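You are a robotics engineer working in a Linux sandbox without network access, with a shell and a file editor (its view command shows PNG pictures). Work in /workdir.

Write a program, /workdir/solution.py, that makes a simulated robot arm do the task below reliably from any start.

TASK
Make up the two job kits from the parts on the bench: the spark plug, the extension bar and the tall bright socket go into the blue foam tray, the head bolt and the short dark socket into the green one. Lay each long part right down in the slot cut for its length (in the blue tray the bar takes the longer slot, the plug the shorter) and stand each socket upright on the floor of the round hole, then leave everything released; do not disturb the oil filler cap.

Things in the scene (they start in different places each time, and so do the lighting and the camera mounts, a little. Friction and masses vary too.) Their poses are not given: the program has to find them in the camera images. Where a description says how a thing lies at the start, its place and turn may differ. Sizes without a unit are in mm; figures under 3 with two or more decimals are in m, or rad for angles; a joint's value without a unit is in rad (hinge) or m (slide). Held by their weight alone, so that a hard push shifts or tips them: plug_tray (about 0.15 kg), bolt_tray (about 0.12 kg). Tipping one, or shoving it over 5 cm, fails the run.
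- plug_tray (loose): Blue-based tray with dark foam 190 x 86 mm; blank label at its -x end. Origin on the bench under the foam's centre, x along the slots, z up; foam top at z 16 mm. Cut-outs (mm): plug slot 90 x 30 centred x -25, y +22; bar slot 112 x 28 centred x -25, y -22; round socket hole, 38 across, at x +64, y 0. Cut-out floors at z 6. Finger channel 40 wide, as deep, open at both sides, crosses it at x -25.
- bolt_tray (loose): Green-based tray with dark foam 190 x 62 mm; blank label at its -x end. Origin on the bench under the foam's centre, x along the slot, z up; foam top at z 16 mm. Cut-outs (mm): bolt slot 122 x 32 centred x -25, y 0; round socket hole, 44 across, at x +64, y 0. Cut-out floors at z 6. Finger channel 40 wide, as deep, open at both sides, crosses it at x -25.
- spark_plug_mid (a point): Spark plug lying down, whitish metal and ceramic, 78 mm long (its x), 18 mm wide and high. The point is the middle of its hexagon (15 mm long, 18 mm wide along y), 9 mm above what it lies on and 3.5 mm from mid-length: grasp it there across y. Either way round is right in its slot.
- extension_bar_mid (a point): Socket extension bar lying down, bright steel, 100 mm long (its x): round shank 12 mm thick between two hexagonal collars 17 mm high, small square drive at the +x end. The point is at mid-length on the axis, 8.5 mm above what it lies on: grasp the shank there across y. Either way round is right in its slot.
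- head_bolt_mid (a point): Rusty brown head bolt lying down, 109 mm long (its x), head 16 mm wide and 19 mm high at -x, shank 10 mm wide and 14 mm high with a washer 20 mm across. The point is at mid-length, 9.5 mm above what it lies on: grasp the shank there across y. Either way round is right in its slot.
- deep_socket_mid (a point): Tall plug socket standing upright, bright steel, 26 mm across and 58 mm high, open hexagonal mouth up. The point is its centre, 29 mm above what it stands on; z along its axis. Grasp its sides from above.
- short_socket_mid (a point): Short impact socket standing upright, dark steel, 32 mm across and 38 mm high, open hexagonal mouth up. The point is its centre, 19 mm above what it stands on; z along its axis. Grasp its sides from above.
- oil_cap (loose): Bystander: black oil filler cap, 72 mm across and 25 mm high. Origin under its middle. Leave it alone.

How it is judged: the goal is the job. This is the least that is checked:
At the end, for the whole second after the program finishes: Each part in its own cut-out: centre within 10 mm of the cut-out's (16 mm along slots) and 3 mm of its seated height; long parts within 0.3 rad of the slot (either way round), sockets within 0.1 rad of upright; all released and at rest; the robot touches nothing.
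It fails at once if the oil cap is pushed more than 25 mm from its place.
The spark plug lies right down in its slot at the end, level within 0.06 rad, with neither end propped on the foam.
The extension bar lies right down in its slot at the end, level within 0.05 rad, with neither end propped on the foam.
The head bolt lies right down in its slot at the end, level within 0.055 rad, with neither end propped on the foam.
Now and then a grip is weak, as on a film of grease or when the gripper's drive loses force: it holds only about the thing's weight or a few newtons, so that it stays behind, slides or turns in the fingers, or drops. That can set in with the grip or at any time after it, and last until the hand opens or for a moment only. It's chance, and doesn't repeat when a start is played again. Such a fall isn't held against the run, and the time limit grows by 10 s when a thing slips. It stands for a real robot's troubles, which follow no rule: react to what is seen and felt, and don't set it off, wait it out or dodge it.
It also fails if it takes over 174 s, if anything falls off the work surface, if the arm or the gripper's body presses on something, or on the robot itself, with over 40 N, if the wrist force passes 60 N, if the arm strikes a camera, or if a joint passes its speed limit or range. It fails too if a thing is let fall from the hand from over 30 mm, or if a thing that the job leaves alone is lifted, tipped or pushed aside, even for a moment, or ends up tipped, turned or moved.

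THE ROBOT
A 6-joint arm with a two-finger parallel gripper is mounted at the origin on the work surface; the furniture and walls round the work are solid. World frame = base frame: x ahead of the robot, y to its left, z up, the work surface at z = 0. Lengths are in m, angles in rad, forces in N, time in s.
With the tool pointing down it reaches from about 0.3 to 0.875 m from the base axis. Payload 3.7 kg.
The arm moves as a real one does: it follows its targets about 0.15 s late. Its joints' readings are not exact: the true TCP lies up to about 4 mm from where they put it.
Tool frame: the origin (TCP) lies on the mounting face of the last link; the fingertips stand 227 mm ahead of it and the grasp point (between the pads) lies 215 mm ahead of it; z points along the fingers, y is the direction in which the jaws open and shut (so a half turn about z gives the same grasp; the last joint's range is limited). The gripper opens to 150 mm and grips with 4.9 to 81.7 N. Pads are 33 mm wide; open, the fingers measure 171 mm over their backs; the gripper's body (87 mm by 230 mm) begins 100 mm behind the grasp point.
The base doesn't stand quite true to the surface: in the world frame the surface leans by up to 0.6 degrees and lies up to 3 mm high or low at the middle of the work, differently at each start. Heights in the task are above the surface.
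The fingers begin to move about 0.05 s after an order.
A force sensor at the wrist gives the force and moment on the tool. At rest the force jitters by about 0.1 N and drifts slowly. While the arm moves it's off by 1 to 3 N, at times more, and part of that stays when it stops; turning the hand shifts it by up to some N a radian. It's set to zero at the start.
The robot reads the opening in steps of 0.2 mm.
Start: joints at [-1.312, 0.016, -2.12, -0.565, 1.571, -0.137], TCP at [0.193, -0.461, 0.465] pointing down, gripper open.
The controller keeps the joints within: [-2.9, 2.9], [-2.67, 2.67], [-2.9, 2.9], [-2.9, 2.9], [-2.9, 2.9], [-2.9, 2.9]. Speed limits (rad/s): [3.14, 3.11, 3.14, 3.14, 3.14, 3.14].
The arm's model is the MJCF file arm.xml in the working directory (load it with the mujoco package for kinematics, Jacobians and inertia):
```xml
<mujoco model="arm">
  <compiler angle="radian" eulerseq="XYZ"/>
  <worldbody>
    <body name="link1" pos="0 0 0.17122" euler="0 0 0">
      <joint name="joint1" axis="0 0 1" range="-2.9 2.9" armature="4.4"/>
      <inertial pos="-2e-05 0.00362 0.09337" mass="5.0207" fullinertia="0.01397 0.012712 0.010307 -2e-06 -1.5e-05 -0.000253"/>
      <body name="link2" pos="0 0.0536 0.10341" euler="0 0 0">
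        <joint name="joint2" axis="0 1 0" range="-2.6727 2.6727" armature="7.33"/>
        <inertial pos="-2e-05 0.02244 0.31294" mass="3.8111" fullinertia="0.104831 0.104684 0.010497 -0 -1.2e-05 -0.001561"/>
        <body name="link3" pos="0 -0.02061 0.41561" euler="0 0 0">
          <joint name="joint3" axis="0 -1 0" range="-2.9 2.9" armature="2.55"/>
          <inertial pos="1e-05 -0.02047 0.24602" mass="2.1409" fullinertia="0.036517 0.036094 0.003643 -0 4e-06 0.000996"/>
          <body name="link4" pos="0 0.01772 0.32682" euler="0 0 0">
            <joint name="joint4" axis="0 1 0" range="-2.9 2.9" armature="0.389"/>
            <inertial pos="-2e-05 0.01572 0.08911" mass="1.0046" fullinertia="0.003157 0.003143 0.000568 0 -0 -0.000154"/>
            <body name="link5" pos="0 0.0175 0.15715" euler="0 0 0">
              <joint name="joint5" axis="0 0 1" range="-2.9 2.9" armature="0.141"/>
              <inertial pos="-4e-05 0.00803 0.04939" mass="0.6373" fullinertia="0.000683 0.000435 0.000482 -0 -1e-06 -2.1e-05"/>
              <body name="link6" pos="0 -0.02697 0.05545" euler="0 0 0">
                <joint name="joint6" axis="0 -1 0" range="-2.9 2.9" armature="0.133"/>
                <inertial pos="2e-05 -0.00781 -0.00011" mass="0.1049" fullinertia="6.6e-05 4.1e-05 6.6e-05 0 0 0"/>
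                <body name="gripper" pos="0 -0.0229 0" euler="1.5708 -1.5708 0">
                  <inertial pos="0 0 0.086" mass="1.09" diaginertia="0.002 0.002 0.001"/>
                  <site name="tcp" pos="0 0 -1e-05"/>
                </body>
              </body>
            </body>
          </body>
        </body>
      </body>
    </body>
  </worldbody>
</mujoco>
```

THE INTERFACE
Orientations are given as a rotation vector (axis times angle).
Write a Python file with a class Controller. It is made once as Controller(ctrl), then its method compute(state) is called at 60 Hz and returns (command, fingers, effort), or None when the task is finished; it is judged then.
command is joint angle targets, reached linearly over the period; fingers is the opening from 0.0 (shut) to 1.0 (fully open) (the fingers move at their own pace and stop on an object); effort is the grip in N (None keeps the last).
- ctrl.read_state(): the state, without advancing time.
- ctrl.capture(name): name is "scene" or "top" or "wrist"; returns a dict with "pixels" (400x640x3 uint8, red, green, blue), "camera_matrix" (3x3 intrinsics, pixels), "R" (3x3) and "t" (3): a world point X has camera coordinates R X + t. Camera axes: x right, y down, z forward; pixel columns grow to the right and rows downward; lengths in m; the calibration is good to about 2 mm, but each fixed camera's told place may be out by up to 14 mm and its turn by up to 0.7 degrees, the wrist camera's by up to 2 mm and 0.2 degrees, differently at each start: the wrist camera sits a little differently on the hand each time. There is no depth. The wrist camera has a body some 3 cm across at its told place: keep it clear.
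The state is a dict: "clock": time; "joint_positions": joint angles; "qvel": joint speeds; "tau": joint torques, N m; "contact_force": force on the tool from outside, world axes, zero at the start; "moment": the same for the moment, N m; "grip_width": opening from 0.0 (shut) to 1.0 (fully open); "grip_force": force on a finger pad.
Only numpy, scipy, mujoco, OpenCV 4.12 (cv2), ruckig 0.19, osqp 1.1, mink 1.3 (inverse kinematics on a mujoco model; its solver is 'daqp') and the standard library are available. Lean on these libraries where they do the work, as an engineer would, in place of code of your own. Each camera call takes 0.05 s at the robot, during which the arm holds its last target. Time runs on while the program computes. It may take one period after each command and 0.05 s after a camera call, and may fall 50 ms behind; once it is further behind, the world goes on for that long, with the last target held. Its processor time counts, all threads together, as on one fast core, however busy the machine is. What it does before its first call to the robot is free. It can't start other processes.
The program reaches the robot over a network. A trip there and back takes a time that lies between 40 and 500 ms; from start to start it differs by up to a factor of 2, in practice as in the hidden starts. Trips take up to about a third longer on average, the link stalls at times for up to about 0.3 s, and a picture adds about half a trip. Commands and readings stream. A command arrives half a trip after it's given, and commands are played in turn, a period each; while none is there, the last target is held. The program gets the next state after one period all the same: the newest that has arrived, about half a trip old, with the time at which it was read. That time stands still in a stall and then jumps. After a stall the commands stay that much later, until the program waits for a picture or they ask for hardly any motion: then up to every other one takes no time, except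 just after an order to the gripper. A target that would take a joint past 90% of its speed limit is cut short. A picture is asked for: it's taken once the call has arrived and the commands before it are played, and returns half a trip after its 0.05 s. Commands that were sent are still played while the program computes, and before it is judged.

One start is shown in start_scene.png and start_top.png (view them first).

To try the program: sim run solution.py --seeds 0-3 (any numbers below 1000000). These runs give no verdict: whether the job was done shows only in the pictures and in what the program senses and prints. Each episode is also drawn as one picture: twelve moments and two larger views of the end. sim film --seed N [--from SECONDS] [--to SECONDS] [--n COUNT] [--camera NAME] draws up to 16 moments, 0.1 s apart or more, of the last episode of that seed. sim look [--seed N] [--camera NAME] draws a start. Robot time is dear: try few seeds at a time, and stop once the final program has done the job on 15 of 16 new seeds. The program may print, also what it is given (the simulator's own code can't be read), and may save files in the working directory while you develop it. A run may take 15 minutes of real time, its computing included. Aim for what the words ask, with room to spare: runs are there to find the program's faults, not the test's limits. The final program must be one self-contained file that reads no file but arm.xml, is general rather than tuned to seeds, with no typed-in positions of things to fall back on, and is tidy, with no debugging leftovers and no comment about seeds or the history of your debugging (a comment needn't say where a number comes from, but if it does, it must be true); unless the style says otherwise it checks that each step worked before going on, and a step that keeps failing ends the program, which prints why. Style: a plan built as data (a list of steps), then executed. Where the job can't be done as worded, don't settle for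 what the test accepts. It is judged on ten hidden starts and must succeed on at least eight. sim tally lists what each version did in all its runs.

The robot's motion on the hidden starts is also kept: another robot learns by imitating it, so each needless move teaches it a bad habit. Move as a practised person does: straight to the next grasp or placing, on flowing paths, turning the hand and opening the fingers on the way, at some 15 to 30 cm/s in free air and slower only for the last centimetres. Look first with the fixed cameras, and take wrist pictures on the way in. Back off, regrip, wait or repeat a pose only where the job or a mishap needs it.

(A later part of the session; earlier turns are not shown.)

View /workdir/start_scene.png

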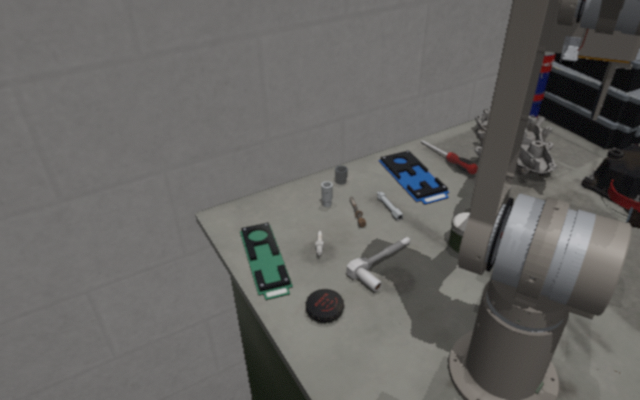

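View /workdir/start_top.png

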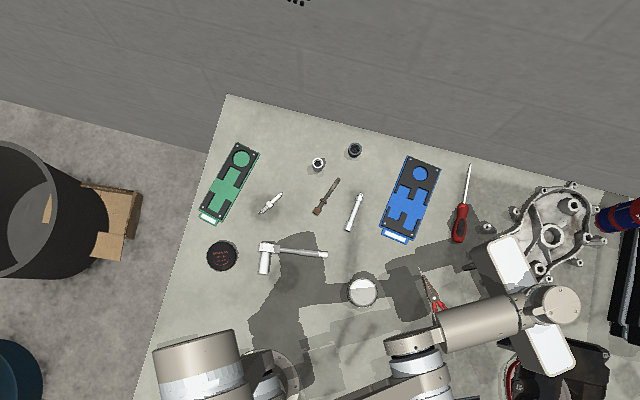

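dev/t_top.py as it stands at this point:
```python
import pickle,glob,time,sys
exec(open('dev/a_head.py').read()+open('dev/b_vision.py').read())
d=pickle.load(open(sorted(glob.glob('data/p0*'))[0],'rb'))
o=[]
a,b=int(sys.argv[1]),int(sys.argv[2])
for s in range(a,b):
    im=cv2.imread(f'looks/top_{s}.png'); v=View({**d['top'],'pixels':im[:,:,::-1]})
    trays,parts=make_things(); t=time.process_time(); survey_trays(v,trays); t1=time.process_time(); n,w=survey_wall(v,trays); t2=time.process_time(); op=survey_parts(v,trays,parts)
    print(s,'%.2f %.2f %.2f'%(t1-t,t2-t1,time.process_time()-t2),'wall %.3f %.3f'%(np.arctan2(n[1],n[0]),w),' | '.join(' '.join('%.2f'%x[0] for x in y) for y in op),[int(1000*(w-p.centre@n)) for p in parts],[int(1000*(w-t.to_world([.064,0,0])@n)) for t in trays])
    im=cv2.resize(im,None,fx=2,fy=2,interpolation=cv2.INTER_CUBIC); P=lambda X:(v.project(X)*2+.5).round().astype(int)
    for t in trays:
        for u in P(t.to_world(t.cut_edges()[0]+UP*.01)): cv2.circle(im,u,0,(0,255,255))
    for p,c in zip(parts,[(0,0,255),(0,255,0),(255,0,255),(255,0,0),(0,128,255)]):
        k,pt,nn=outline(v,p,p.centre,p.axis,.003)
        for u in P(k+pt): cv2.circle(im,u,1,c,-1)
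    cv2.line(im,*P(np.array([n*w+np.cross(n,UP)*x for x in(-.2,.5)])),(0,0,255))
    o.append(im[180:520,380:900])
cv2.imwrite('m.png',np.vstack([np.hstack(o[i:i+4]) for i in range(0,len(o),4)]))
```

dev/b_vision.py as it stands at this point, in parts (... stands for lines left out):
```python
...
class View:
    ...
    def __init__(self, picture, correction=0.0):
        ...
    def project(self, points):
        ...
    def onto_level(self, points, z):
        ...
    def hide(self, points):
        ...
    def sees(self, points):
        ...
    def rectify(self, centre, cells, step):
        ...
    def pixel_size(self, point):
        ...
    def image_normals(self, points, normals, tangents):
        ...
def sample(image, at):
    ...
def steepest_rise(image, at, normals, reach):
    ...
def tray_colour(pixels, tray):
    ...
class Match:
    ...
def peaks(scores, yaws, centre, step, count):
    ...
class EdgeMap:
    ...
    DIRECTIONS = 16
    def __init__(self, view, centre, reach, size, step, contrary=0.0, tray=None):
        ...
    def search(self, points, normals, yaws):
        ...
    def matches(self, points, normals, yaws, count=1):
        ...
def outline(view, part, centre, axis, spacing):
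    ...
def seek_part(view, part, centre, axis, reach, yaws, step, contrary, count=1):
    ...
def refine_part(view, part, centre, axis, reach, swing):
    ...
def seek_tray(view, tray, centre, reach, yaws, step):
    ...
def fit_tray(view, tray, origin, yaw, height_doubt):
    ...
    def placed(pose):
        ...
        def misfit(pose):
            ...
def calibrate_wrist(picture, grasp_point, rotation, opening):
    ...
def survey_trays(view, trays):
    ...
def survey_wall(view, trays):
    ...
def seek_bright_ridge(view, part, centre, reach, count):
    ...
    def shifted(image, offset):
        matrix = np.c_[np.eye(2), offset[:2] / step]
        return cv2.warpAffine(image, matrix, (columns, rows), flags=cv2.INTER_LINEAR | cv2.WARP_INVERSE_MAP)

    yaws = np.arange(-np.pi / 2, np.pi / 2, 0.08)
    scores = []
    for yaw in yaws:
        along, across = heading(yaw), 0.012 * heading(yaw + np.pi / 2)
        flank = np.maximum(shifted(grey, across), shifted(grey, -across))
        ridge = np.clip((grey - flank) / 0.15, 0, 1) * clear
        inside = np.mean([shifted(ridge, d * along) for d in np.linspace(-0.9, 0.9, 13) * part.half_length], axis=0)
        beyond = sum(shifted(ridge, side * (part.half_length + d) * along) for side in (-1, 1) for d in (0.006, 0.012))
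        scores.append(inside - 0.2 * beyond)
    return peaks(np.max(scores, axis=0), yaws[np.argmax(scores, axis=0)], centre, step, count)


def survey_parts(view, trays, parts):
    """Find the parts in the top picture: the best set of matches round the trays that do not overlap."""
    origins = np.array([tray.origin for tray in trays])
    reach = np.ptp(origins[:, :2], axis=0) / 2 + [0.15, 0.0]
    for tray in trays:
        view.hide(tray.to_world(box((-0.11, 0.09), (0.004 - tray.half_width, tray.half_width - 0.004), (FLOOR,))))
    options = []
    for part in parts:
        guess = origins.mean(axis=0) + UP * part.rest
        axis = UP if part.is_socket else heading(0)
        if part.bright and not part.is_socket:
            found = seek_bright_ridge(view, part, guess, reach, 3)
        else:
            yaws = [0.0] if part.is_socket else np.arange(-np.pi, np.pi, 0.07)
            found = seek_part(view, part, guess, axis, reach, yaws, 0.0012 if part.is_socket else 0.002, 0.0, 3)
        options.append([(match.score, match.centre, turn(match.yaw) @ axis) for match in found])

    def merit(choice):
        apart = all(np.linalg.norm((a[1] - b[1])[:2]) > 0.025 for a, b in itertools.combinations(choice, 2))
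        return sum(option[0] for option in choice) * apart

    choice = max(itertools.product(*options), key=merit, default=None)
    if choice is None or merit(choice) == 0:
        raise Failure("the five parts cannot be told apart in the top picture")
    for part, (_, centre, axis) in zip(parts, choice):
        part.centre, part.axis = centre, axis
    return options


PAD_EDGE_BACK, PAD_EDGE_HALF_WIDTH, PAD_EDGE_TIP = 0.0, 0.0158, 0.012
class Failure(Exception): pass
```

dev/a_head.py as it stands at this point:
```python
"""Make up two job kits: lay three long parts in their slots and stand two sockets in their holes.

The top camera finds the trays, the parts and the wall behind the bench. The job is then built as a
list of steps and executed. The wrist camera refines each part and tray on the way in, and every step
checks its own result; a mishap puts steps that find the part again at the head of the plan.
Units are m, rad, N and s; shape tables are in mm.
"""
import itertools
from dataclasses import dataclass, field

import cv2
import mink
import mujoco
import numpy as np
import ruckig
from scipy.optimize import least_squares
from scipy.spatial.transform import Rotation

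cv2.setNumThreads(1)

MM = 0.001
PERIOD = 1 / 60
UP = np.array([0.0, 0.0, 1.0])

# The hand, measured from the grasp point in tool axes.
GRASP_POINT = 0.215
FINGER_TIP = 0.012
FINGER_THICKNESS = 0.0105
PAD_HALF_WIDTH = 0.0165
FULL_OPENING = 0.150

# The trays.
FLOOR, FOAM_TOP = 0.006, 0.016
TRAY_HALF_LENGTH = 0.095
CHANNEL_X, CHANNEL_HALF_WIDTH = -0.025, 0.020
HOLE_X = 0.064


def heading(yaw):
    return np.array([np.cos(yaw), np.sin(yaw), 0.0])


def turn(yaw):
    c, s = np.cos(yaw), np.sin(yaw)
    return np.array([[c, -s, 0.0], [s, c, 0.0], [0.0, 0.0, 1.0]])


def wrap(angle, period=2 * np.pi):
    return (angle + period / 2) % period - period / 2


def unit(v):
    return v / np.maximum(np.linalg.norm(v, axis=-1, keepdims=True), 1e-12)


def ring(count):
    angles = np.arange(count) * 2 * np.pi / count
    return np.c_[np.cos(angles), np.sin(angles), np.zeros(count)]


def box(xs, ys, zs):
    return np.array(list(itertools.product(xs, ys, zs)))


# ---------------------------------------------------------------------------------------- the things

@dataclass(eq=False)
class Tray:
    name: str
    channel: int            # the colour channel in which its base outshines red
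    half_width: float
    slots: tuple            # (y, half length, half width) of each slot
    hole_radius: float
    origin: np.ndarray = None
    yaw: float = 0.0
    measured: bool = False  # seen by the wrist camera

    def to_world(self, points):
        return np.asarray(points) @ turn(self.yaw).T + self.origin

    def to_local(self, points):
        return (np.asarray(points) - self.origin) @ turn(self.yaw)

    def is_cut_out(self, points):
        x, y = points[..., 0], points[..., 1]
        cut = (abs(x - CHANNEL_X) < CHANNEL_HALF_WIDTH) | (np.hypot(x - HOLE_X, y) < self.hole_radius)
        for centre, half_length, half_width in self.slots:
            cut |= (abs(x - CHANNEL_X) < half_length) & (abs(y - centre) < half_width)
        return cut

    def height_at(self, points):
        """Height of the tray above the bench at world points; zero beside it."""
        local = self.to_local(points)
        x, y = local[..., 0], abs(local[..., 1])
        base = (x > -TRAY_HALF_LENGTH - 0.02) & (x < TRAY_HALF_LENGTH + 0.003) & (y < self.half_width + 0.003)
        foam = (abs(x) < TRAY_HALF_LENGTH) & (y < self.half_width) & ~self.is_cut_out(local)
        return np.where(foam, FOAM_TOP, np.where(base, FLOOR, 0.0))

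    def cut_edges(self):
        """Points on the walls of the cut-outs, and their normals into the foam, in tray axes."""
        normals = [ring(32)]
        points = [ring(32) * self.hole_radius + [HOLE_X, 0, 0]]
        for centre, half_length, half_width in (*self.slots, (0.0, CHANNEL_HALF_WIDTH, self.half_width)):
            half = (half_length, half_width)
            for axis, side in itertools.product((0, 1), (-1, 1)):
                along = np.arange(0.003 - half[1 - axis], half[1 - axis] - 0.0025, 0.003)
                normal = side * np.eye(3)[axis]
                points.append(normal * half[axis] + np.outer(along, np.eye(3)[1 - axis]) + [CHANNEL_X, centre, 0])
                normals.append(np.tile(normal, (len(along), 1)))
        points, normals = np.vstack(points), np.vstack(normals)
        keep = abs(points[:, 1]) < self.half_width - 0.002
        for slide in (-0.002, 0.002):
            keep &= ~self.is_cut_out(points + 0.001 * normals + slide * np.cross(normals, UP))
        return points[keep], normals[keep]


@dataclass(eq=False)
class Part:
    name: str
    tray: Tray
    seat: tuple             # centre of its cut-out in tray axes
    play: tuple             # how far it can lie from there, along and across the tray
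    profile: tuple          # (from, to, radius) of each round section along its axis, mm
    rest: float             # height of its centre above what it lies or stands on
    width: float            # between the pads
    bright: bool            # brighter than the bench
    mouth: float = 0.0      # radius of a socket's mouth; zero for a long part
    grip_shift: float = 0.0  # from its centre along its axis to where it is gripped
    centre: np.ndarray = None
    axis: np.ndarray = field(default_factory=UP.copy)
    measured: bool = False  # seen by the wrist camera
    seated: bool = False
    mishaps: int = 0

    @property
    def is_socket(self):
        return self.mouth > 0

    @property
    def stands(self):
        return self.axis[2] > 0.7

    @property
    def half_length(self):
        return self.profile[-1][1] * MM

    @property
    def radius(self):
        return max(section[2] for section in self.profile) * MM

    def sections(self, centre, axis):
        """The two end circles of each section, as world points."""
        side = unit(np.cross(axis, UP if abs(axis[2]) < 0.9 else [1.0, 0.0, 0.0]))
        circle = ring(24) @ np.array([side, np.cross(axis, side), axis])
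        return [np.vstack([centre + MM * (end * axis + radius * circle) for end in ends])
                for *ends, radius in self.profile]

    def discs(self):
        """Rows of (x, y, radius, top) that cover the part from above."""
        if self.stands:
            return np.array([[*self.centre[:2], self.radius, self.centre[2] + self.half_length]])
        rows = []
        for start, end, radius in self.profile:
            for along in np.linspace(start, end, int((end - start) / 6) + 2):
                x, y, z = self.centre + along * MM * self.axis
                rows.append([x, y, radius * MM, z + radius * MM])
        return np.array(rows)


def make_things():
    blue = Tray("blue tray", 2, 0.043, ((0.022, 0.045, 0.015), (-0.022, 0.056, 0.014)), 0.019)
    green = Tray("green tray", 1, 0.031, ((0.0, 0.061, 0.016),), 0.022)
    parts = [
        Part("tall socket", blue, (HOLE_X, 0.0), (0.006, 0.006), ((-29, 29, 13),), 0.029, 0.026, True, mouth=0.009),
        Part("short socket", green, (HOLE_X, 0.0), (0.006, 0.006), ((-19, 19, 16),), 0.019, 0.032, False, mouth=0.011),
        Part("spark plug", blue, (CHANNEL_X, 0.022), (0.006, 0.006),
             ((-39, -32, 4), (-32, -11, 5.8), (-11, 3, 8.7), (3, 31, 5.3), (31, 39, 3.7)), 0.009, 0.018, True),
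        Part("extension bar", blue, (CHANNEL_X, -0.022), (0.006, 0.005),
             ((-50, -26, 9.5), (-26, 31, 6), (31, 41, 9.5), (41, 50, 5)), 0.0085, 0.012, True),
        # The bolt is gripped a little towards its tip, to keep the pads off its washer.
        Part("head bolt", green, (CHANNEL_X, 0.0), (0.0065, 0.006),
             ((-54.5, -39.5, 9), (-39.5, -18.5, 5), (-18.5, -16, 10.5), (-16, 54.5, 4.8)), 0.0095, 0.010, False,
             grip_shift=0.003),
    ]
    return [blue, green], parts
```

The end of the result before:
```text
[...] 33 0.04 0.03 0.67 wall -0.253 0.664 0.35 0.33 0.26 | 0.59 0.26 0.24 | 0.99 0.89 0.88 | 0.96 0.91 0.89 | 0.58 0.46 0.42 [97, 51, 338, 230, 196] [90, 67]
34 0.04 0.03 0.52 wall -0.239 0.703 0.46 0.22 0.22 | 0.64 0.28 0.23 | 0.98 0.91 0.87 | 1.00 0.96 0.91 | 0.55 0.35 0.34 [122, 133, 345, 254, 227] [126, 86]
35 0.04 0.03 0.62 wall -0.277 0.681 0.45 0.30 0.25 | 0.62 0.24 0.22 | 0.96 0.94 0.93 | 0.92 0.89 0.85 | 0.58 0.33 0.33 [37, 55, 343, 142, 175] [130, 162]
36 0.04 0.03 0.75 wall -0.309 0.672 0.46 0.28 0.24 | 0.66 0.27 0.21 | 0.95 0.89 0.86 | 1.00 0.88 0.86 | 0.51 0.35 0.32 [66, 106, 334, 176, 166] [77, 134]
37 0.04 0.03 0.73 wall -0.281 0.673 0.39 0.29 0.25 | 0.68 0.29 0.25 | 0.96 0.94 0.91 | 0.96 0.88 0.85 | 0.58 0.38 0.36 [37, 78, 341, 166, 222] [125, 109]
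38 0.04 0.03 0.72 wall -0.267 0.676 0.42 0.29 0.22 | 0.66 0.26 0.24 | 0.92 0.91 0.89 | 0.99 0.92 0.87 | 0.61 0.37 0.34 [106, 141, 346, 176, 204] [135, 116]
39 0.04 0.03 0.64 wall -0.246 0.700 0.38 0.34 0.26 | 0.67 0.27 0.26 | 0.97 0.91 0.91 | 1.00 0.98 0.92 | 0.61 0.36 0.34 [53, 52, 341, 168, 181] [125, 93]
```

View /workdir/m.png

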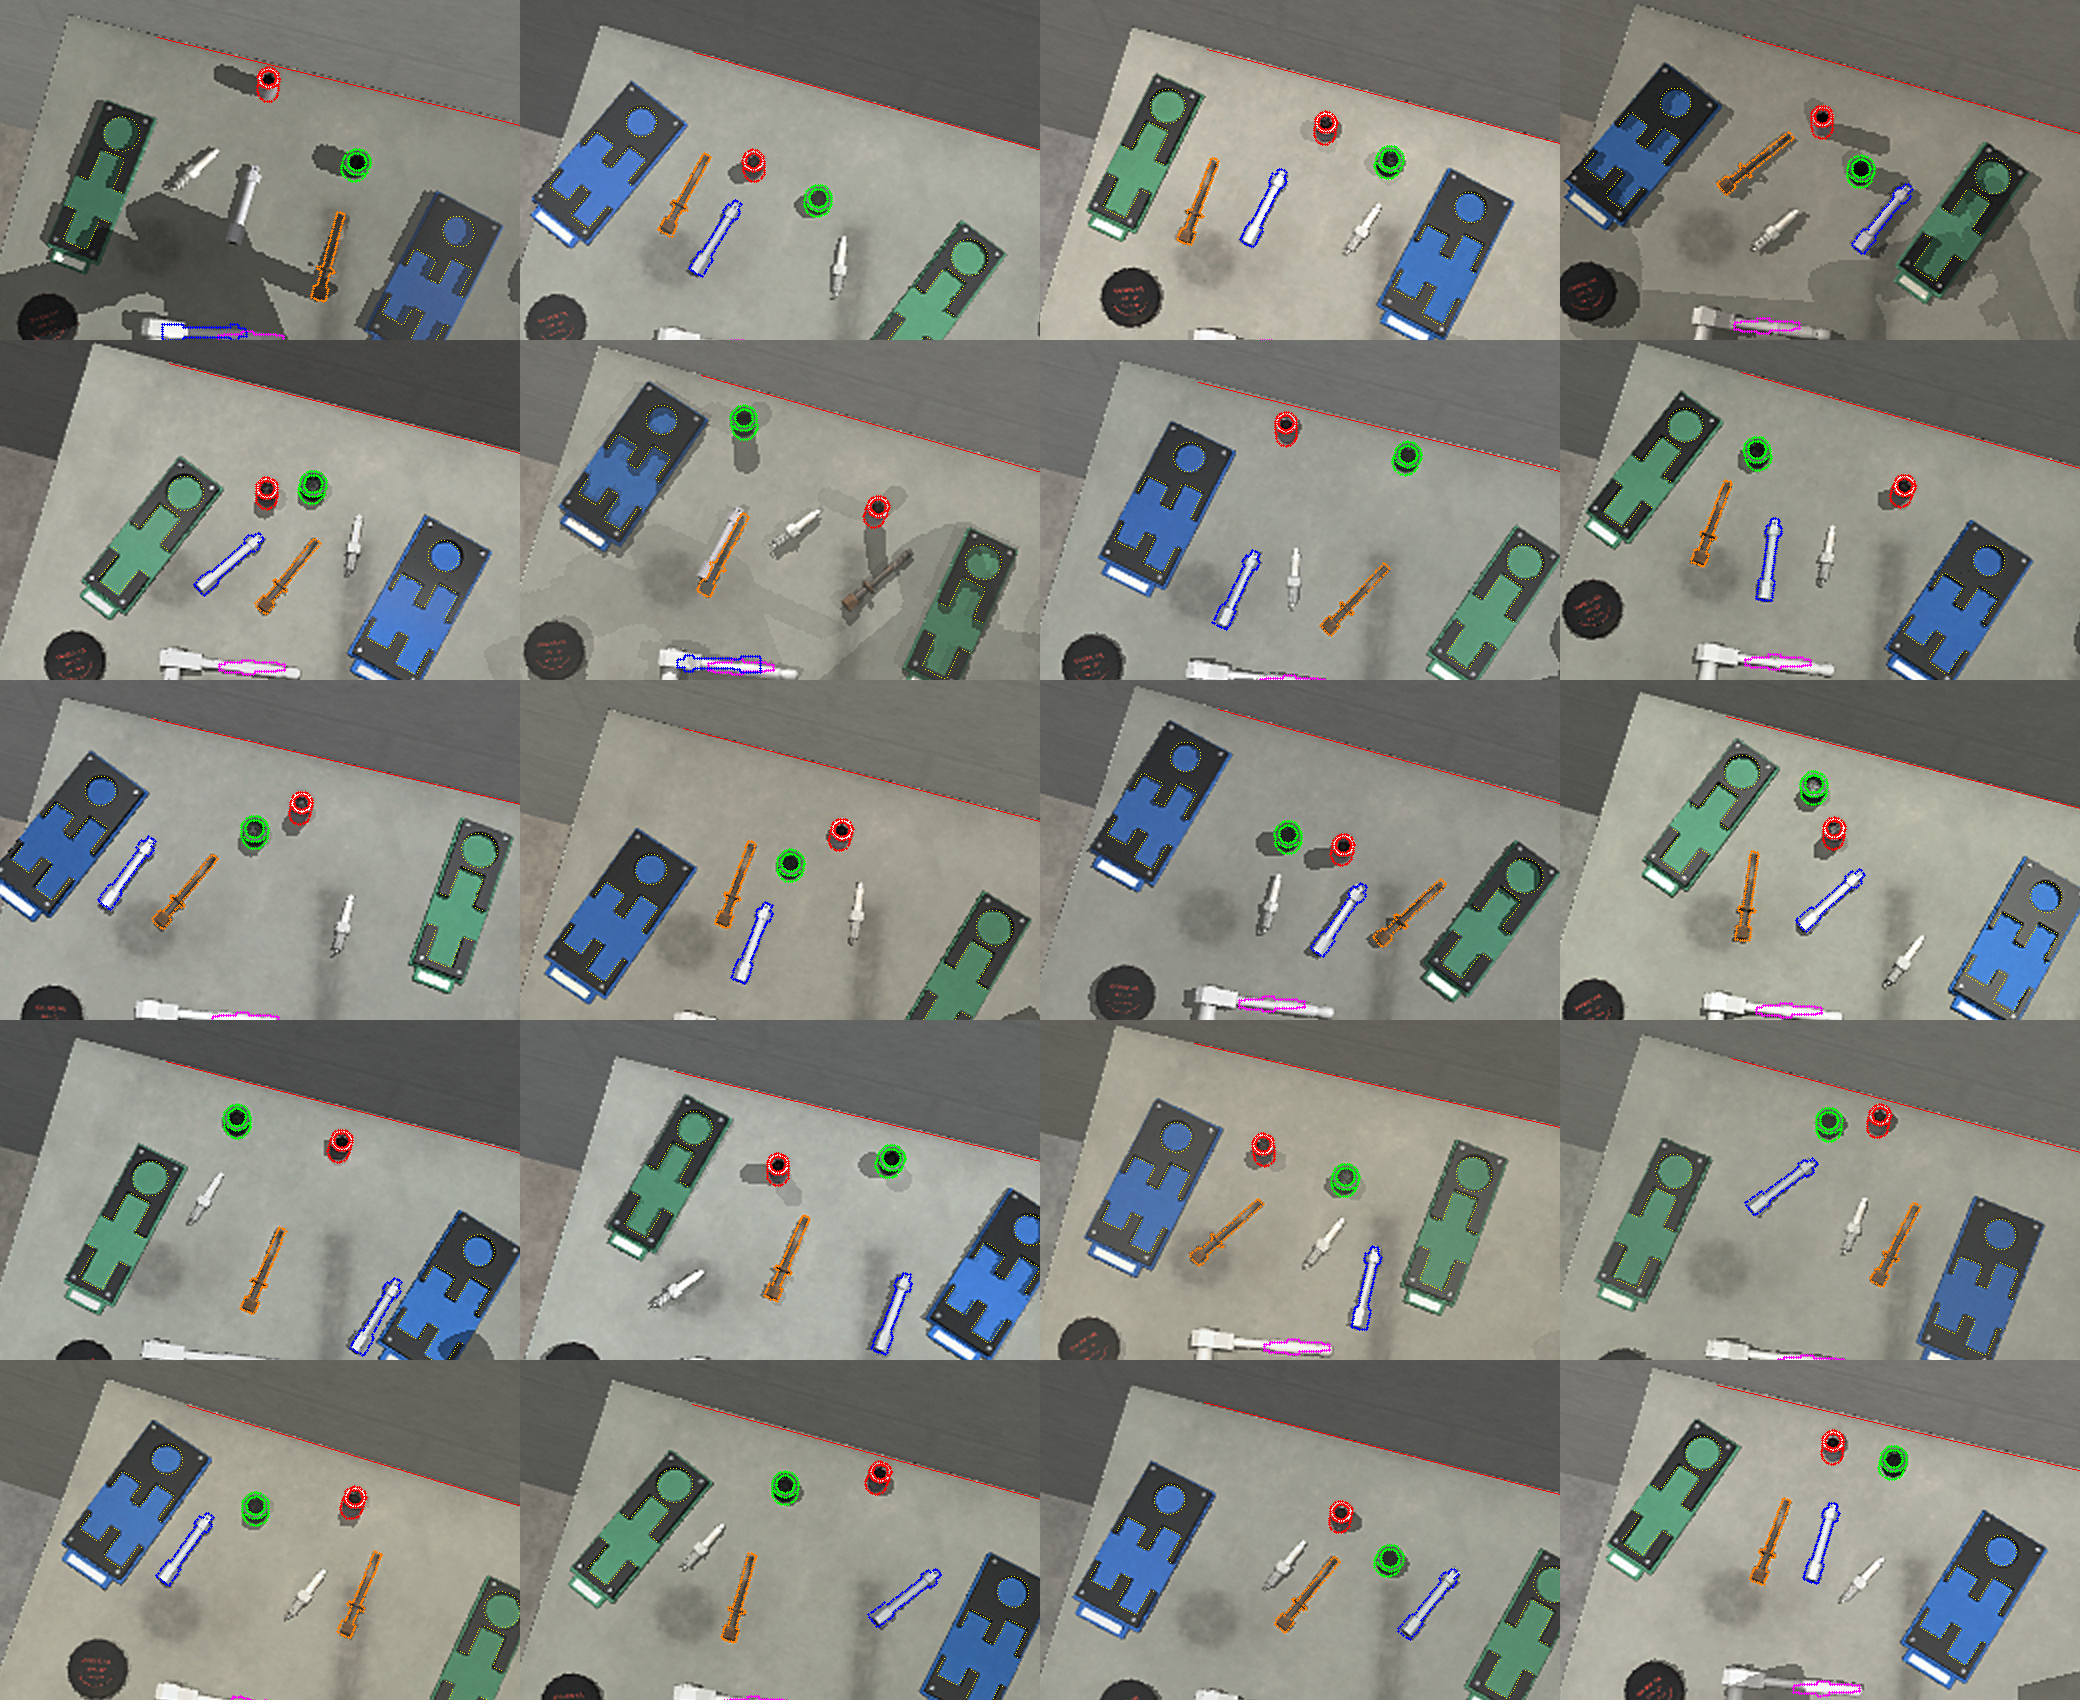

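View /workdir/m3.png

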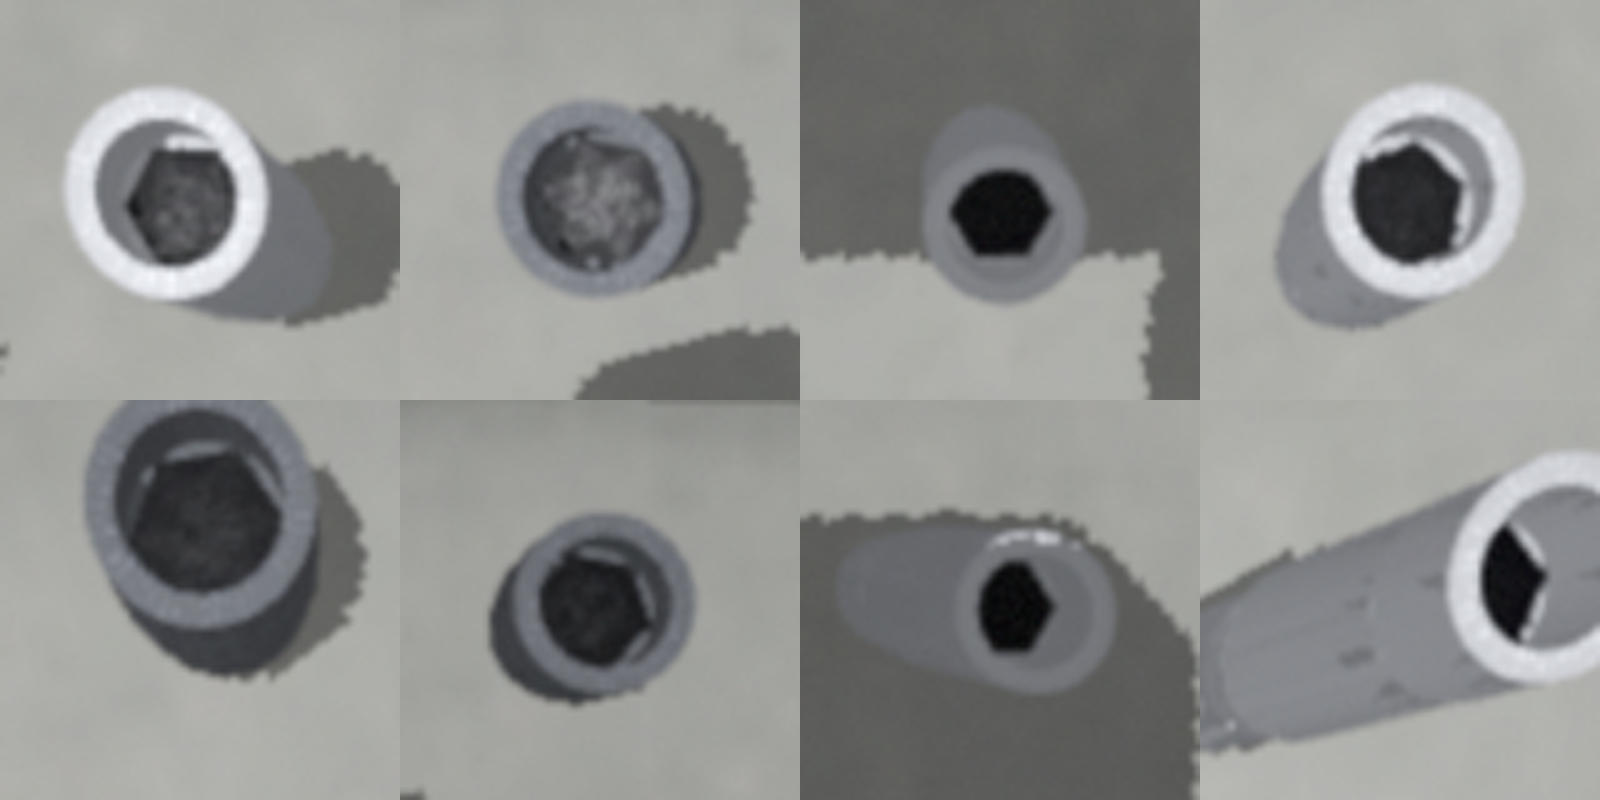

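```bash
cd /workdir; python - <<'E'
s=open('dev/b_vision.py').read()
s=s.replace("""        beyond = sum(shifted(ridge, side * (part.half_length + d) * along) for side in (-1, 1) for d in (0.006, 0.012))
        scores.append(inside - 0.2 * beyond)""","""        wide = cv2.dilate(ridge, np.ones((5, 5), np.uint8))
        beyond = sum(shifted(wide, side * (part.half_length + 0.01) * along) for side in (-1, 1))
        scores.append(inside - 0.35 * beyond)""")
s=s.replace("""        options.append([(match.score, match.centre, turn(match.yaw) @ axis) for match in found])
""","""        guesses = [replace(part, centre=match.centre, axis=turn(match.yaw) @ axis) for match in found]
        options.append([(match.score + rustiness(view, guess), guess) for match, guess in zip(found, guesses)])
""")
a=s.index("    def merit"); b=s.index("PAD_EDGE_BACK, PAD")
s=s[:a]+'''    for choice in sorted(itertools.product(*options), key=lambda choice: -sum(score for score, _ in choice)):
        if all(gap(a.discs(), b.discs()) > -0.004 for (_, a), (_, b) in itertools.combinations(choice, 2)):
            for part, (_, guess) in zip(parts, choice):
                part.centre, part.axis = guess.centre, guess.axis
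            return options
    raise Failure("the five parts cannot be told apart in the top picture")


'''+s[b:]
s=s.replace("def survey_parts",'''def rustiness(view, part):
    """A bonus for a match of the bolt whose head is redder than the bench beside it, as no shadow is."""
    if part.bright or part.is_socket:
        return 0.0
    head = part.centre + np.mean(part.profile[0][:2]) * MM * part.axis
    redness = np.log((view.pixels[..., 0] + 12) / (view.pixels[..., 2] + 12))
    on, beside = (np.median(sample(redness, view.project(head + radius * ring(12)))) for radius in (0.004, 0.025))
    return float(np.clip(on - beside, 0, 0.25))


def survey_parts''')
s=s.replace("0.0012 if part.is_socket else 0.002, 0.0, 3)","0.0015 if part.is_socket else 0.002, 0.0, 4)")
open('dev/b_vision.py','w').write(s)
s=open('dev/a_head.py').read()
s=s.replace("import dataclass, field","import dataclass, field, replace").replace("mouth=0.011)","mouth=0.0115)")
s=s.replace("# ---------------------------------------------------------------------------------------- the things",'''def gap(discs, others):
    """The least distance between two sets of discs, each a row that begins with x, y and radius."""
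    distances = np.linalg.norm(discs[:, None, :2] - others[:, :2], axis=2)
    return np.min(distances - discs[:, 2:3] - others[:, 2], initial=1.0)


# ---------------------------------------------------------------------------------------- the things''')
open('dev/a_head.py','w').write(s)
E
python dev/t_top.py 0 20 | cut -c1-200; cp m.png m2.png; python dev/t_top.py 20 40
```

View /workdir/m.png

```text
0 0.04 0.03 0.58 wall -0.270 0.681 0.43 0.34 0.28 0.19 | 0.58 0.25 0.23 0.22 | 0.85 0.83 0.73 | 0.99 0.72 0.65 | 0.86 0.42 0.34 0.34 [105, 43, 194, 213, 167] [134, 156]
1 0.03 0.03 0.52 wall -0.252 0.704 0.38 0.31 0.23 0.17 | 0.67 0.25 0.25 0.22 | 0.85 0.79 0.76 | 0.93 0.69 0.66 | 0.85 0.34 0.35 0.32 [74, 84, 388, 164, 180] [119, 140]
2 0.03 0.03 0.48 wall -0.242 0.693 0.35 0.34 0.22 0.19 | 0.58 0.27 0.22 0.22 | 0.80 0.79 0.76 | 0.95 0.67 0.67 | 0.75 0.46 0.43 0.42 [119, 116, 380, 214, 208] [98, 90]
3 0.04 0.03 0.53 wall -0.253 0.695 0.45 0.28 0.25 0.21 | 0.65 0.24 0.22 0.22 | 0.87 0.80 0.78 | 0.99 0.70 0.68 | 0.84 0.36 0.35 0.29 [85, 123, 384, 168, 222] [107, 142]
4 0.04 0.03 0.64 wall -0.241 0.663 0.41 0.31 0.27 0.17 | 0.64 0.30 0.24 0.23 | 0.82 0.72 0.68 | 1.00 0.68 0.66 | 0.88 0.38 0.35 0.33 [59, 62, 385, 236, 178] [103, 165]
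5 0.04 0.03 0.62 wall -0.249 0.678 0.46 0.28 0.25 0.23 | 0.62 0.28 0.26 0.24 | 0.87 0.79 0.79 | 0.93 0.88 0.77 | 0.83 0.35 0.38 0.34 [132, 54, 391, 212, 143] [121, 107]
6 0.04 0.03 0.53 wall -0.289 0.694 0.50 0.23 0.23 0.19 | 0.65 0.28 0.23 0.21 | 0.79 0.74 0.71 | 1.00 0.73 0.64 | 0.83 0.42 0.35 0.34 [39, 88, 382, 257, 203] [100, 101]
7 0.04 0.03 0.56 wall -0.260 0.696 0.44 0.26 0.25 0.21 | 0.65 0.28 0.23 0.23 | 0.84 0.81 0.78 | 0.93 0.67 0.67 | 0.85 0.43 0.33 0.32 [145, 58, 393, 172, 177] [97, 126]
8 0.04 0.03 0.62 wall -0.241 0.677 0.45 0.29 0.26 0.25 | 0.66 0.23 0.23 0.23 | 0.81 0.78 0.72 | 0.98 0.65 0.65 | 0.82 0.32 0.31 0.31 [103, 66, 380, 253, 225] [123, 121]
9 0.04 0.03 0.68 wall -0.273 0.688 0.44 0.25 0.19 0.17 | 0.60 0.24 0.24 0.23 | 0.84 0.82 0.74 | 1.00 0.69 0.65 | 0.79 0.39 0.37 0.37 [78, 130, 377, 217, 197] [123, 81]
10 0.04 0.03 0.52 wall -0.244 0.680 0.43 0.33 0.25 0.17 | 0.59 0.29 0.24 0.22 | 0.88 0.81 0.74 | 0.97 0.70 0.65 | 0.81 0.37 0.36 0.31 [121, 104, 377, 221, 215] [93, 91]
11 0.04 0.03 0.54 wall -0.277 0.665 0.39 0.39 0.25 0.21 | 0.61 0.25 0.23 0.23 | 0.86 0.75 0.69 | 0.95 0.71 0.68 | 0.52 0.75 0.46 0.44 [105, 85, 178, 187, 227] [160, 133]
12 0.04 0.03 0.54 wall -0.295 0.678 0.44 0.23 0.21 0.17 | 0.63 0.23 0.22 0.22 | 0.85 0.74 0.66 | 0.97 0.73 0.69 | 0.84 0.36 0.33 0.32 [43, 91, 377, 177, 165] [90, 129]
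13 0.04 0.03 0.66 wall -0.246 0.708 0.49 0.28 0.25 0.25 | 0.67 0.31 0.23 0.21 | 0.94 0.89 0.71 | 0.97 0.93 0.75 | 0.83 0.38 0.33 0.33 [138, 64, 252, 232, 250] [141, 111]
14 0.03 0.03 0.64 wall -0.263 0.668 0.42 0.36 0.30 0.21 | 0.59 0.25 0.22 0.21 | 0.95 0.89 0.89 | 0.99 0.89 0.77 | 0.85 0.35 0.33 0.31 [49, 61, 188, 192, 159] [125, 116]
15 0.04 0.03 0.57 wall -0.249 0.690 0.43 0.24 0.22 0.18 | 0.67 0.24 0.21 0.20 | 0.77 0.73 0.73 | 0.95 0.69 0.65 | 0.86 0.33 0.32 0.32 [79, 135, 385, 168, 221] [115, 69]
16 0.04 0.03 0.51 wall -0.260 0.692 0.42 0.24 0.22 0.18 | 0.63 0.26 0.25 0.24 | 0.78 0.77 0.68 | 0.99 0.69 0.64 | 0.86 0.37 0.36 0.32 [54, 78, 377, 185, 151] [81, 142]
17 0.04 0.03 0.60 wall -0.249 0.703 0.47 0.26 0.24 0.20 | 0.67 0.26 0.24 0.23 | 0.95 0.87 0.75 | 0.95 0.76 0.68 | 0.83 0.35 0.33 0.34 [139, 55, 230, 231, 202] [92, 180]
18 0.04 0.03 0.44 wall -0.255 0.685 0.39 0.35 0.27 0.19 | 0.59 0.26 0.25 0.24 | 0.88 0.83 0.69 | 0.95 0.71 0.70 | 0.81 0.35 0.33 0.31 [115, 49, 376, 230, 203] [111, 130]
19 0.03 0.03 0.53 wall -0.247 0.678 0.44 0.31 0.26 0.19 | 0.61 0.25 0.22 0.21 | 0.87 0.81 0.76 | 0.99 0.73 0.69 | 0.86 0.34 0.38 0.29 [91, 155, 380, 222, 198] [114, 91]
20 0.04 0.03 0.56 wall -0.251 0.683 0.45 0.35 0.25 0.20 | 0.49 0.27 0.24 0.23 | 0.91 0.89 0.89 | 0.88 0.80 0.78 | 0.75 0.40 0.39 0.38 [35, 104, 160, 183, 220] [152, 134]
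21 0.04 0.03 0.65 wall -0.291 0.663 0.43 0.30 0.26 0.18 | 0.65 0.27 0.24 0.22 | 0.90 0.81 0.77 | 0.95 0.70 0.68 | 0.89 0.35 0.33 0.33 [126, 144, 211, 220, 179] [108, 157]
22 0.04 0.03 0.58 wall -0.276 0.667 0.43 0.31 0.27 0.19 | 0.62 0.29 0.25 0.22 | 0.85 0.77 0.73 | 0.96 0.68 0.64 | 0.86 0.36 0.34 0.32 [67, 85, 378, 177, 191] [111, 87]
23 0.04 0.03 0.59 wall -0.297 0.684 0.38 0.33 0.26 0.20 | 0.52 0.24 0.21 0.21 | 0.95 0.92 0.74 | 0.94 0.78 0.75 | 0.79 0.34 0.33 0.32 [85, 129, 377, 170, 153] [110, 85]
24 0.04 0.03 0.44 wall -0.266 0.703 0.42 0.26 0.23 0.18 | 0.63 0.26 0.21 0.21 | 0.85 0.76 0.76 | 0.97 0.69 0.66 | 0.84 0.38 0.35 0.35 [138, 114, 166, 225, 226] [154, 160]
25 0.03 0.03 0.59 wall -0.293 0.686 0.42 0.31 0.21 0.20 | 0.68 0.30 0.25 0.25 | 0.79 0.75 0.72 | 0.96 0.69 0.66 | 0.53 0.42 0.66 0.39 [114, 51, 380, 202, 191] [73, 133]
26 0.03 0.03 0.53 wall -0.256 0.677 0.47 0.34 0.26 0.23 | 0.67 0.28 0.22 0.21 | 0.88 0.83 0.73 | 0.97 0.73 0.66 | 0.85 0.34 0.33 0.30 [40, 36, 340, 244, 220] [99, 125]
27 0.03 0.03 0.54 wall -0.291 0.689 0.42 0.33 0.25 0.19 | 0.64 0.27 0.24 0.24 | 0.84 0.78 0.74 | 0.98 0.70 0.67 | 0.83 0.36 0.34 0.33 [97, 101, 377, 221, 197] [146, 88]
28 0.04 0.03 0.57 wall -0.242 0.682 0.43 0.26 0.23 0.20 | 0.64 0.25 0.24 0.23 | 0.89 0.83 0.83 | 0.96 0.83 0.73 | 0.83 0.44 0.35 0.33 [77, 117, 386, 198, 206] [109, 72]
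29 0.03 0.03 0.47 wall -0.269 0.667 0.45 0.36 0.29 0.18 | 0.66 0.24 0.23 0.23 | 1.00 0.88 0.87 | 1.00 0.89 0.73 | 0.82 0.41 0.36 0.31 [87, 139, 400, 240, 176] [187, 147]
30 0.03 0.03 0.56 wall -0.284 0.694 0.42 0.28 0.28 0.18 | 0.61 0.24 0.23 0.23 | 0.90 0.80 0.74 | 0.93 0.69 0.67 | 0.75 0.36 0.35 0.34 [139, 139, 221, 218, 186] [74, 104]
31 0.04 0.03 0.52 wall -0.267 0.684 0.44 0.25 0.20 0.18 | 0.51 0.25 0.25 0.23 | 0.87 0.86 0.69 | 0.99 0.69 0.67 | 0.77 0.35 0.33 0.34 [118, 68, 241, 193, 216] [123, 67]
32 0.03 0.03 0.46 wall -0.269 0.678 0.42 0.34 0.26 0.17 | 0.60 0.30 0.25 0.23 | 0.77 0.74 0.74 | 0.92 0.75 0.71 | 0.80 0.36 0.35 0.33 [58, 57, 384, 246, 226] [134, 153]
33 0.03 0.03 0.52 wall -0.253 0.664 0.38 0.35 0.26 0.20 | 0.59 0.25 0.24 0.24 | 0.86 0.77 0.76 | 0.93 0.69 0.67 | 0.83 0.47 0.42 0.40 [97, 51, 261, 230, 196] [90, 67]
34 0.04 0.03 0.42 wall -0.239 0.703 0.47 0.24 0.24 0.18 | 0.65 0.26 0.23 0.21 | 0.85 0.77 0.68 | 1.00 0.67 0.65 | 0.80 0.35 0.34 0.33 [121, 133, 387, 254, 227] [126, 86]
35 0.03 0.03 0.48 wall -0.277 0.681 0.47 0.31 0.26 0.19 | 0.63 0.25 0.22 0.20 | 0.85 0.71 0.70 | 0.88 0.68 0.68 | 0.83 0.33 0.33 0.35 [37, 55, 385, 142, 175] [130, 162]
36 0.03 0.03 0.63 wall -0.309 0.672 0.46 0.29 0.25 0.18 | 0.64 0.28 0.21 0.21 | 0.82 0.80 0.78 | 0.99 0.68 0.68 | 0.76 0.39 0.32 0.31 [66, 107, 379, 176, 166] [77, 134]
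37 0.04 0.03 0.58 wall -0.281 0.673 0.42 0.31 0.24 0.19 | 0.68 0.31 0.25 0.23 | 0.82 0.71 0.70 | 0.95 0.72 0.68 | 0.83 0.38 0.36 0.33 [36, 78, 383, 166, 222] [125, 109]
38 0.04 0.03 0.64 wall -0.267 0.676 0.42 0.30 0.25 0.22 | 0.67 0.24 0.23 0.22 | 0.85 0.76 0.73 | 0.99 0.68 0.66 | 0.86 0.39 0.34 0.32 [106, 141, 389, 174, 204] [135, 116]
39 0.04 0.03 0.57 wall -0.246 0.700 0.42 0.36 0.26 0.19 | 0.67 0.26 0.26 0.23 | 0.78 0.77 0.75 | 1.00 0.68 0.64 | 0.86 0.41 0.34 0.32 [53, 52, 410, 168, 181] [125, 93]
```

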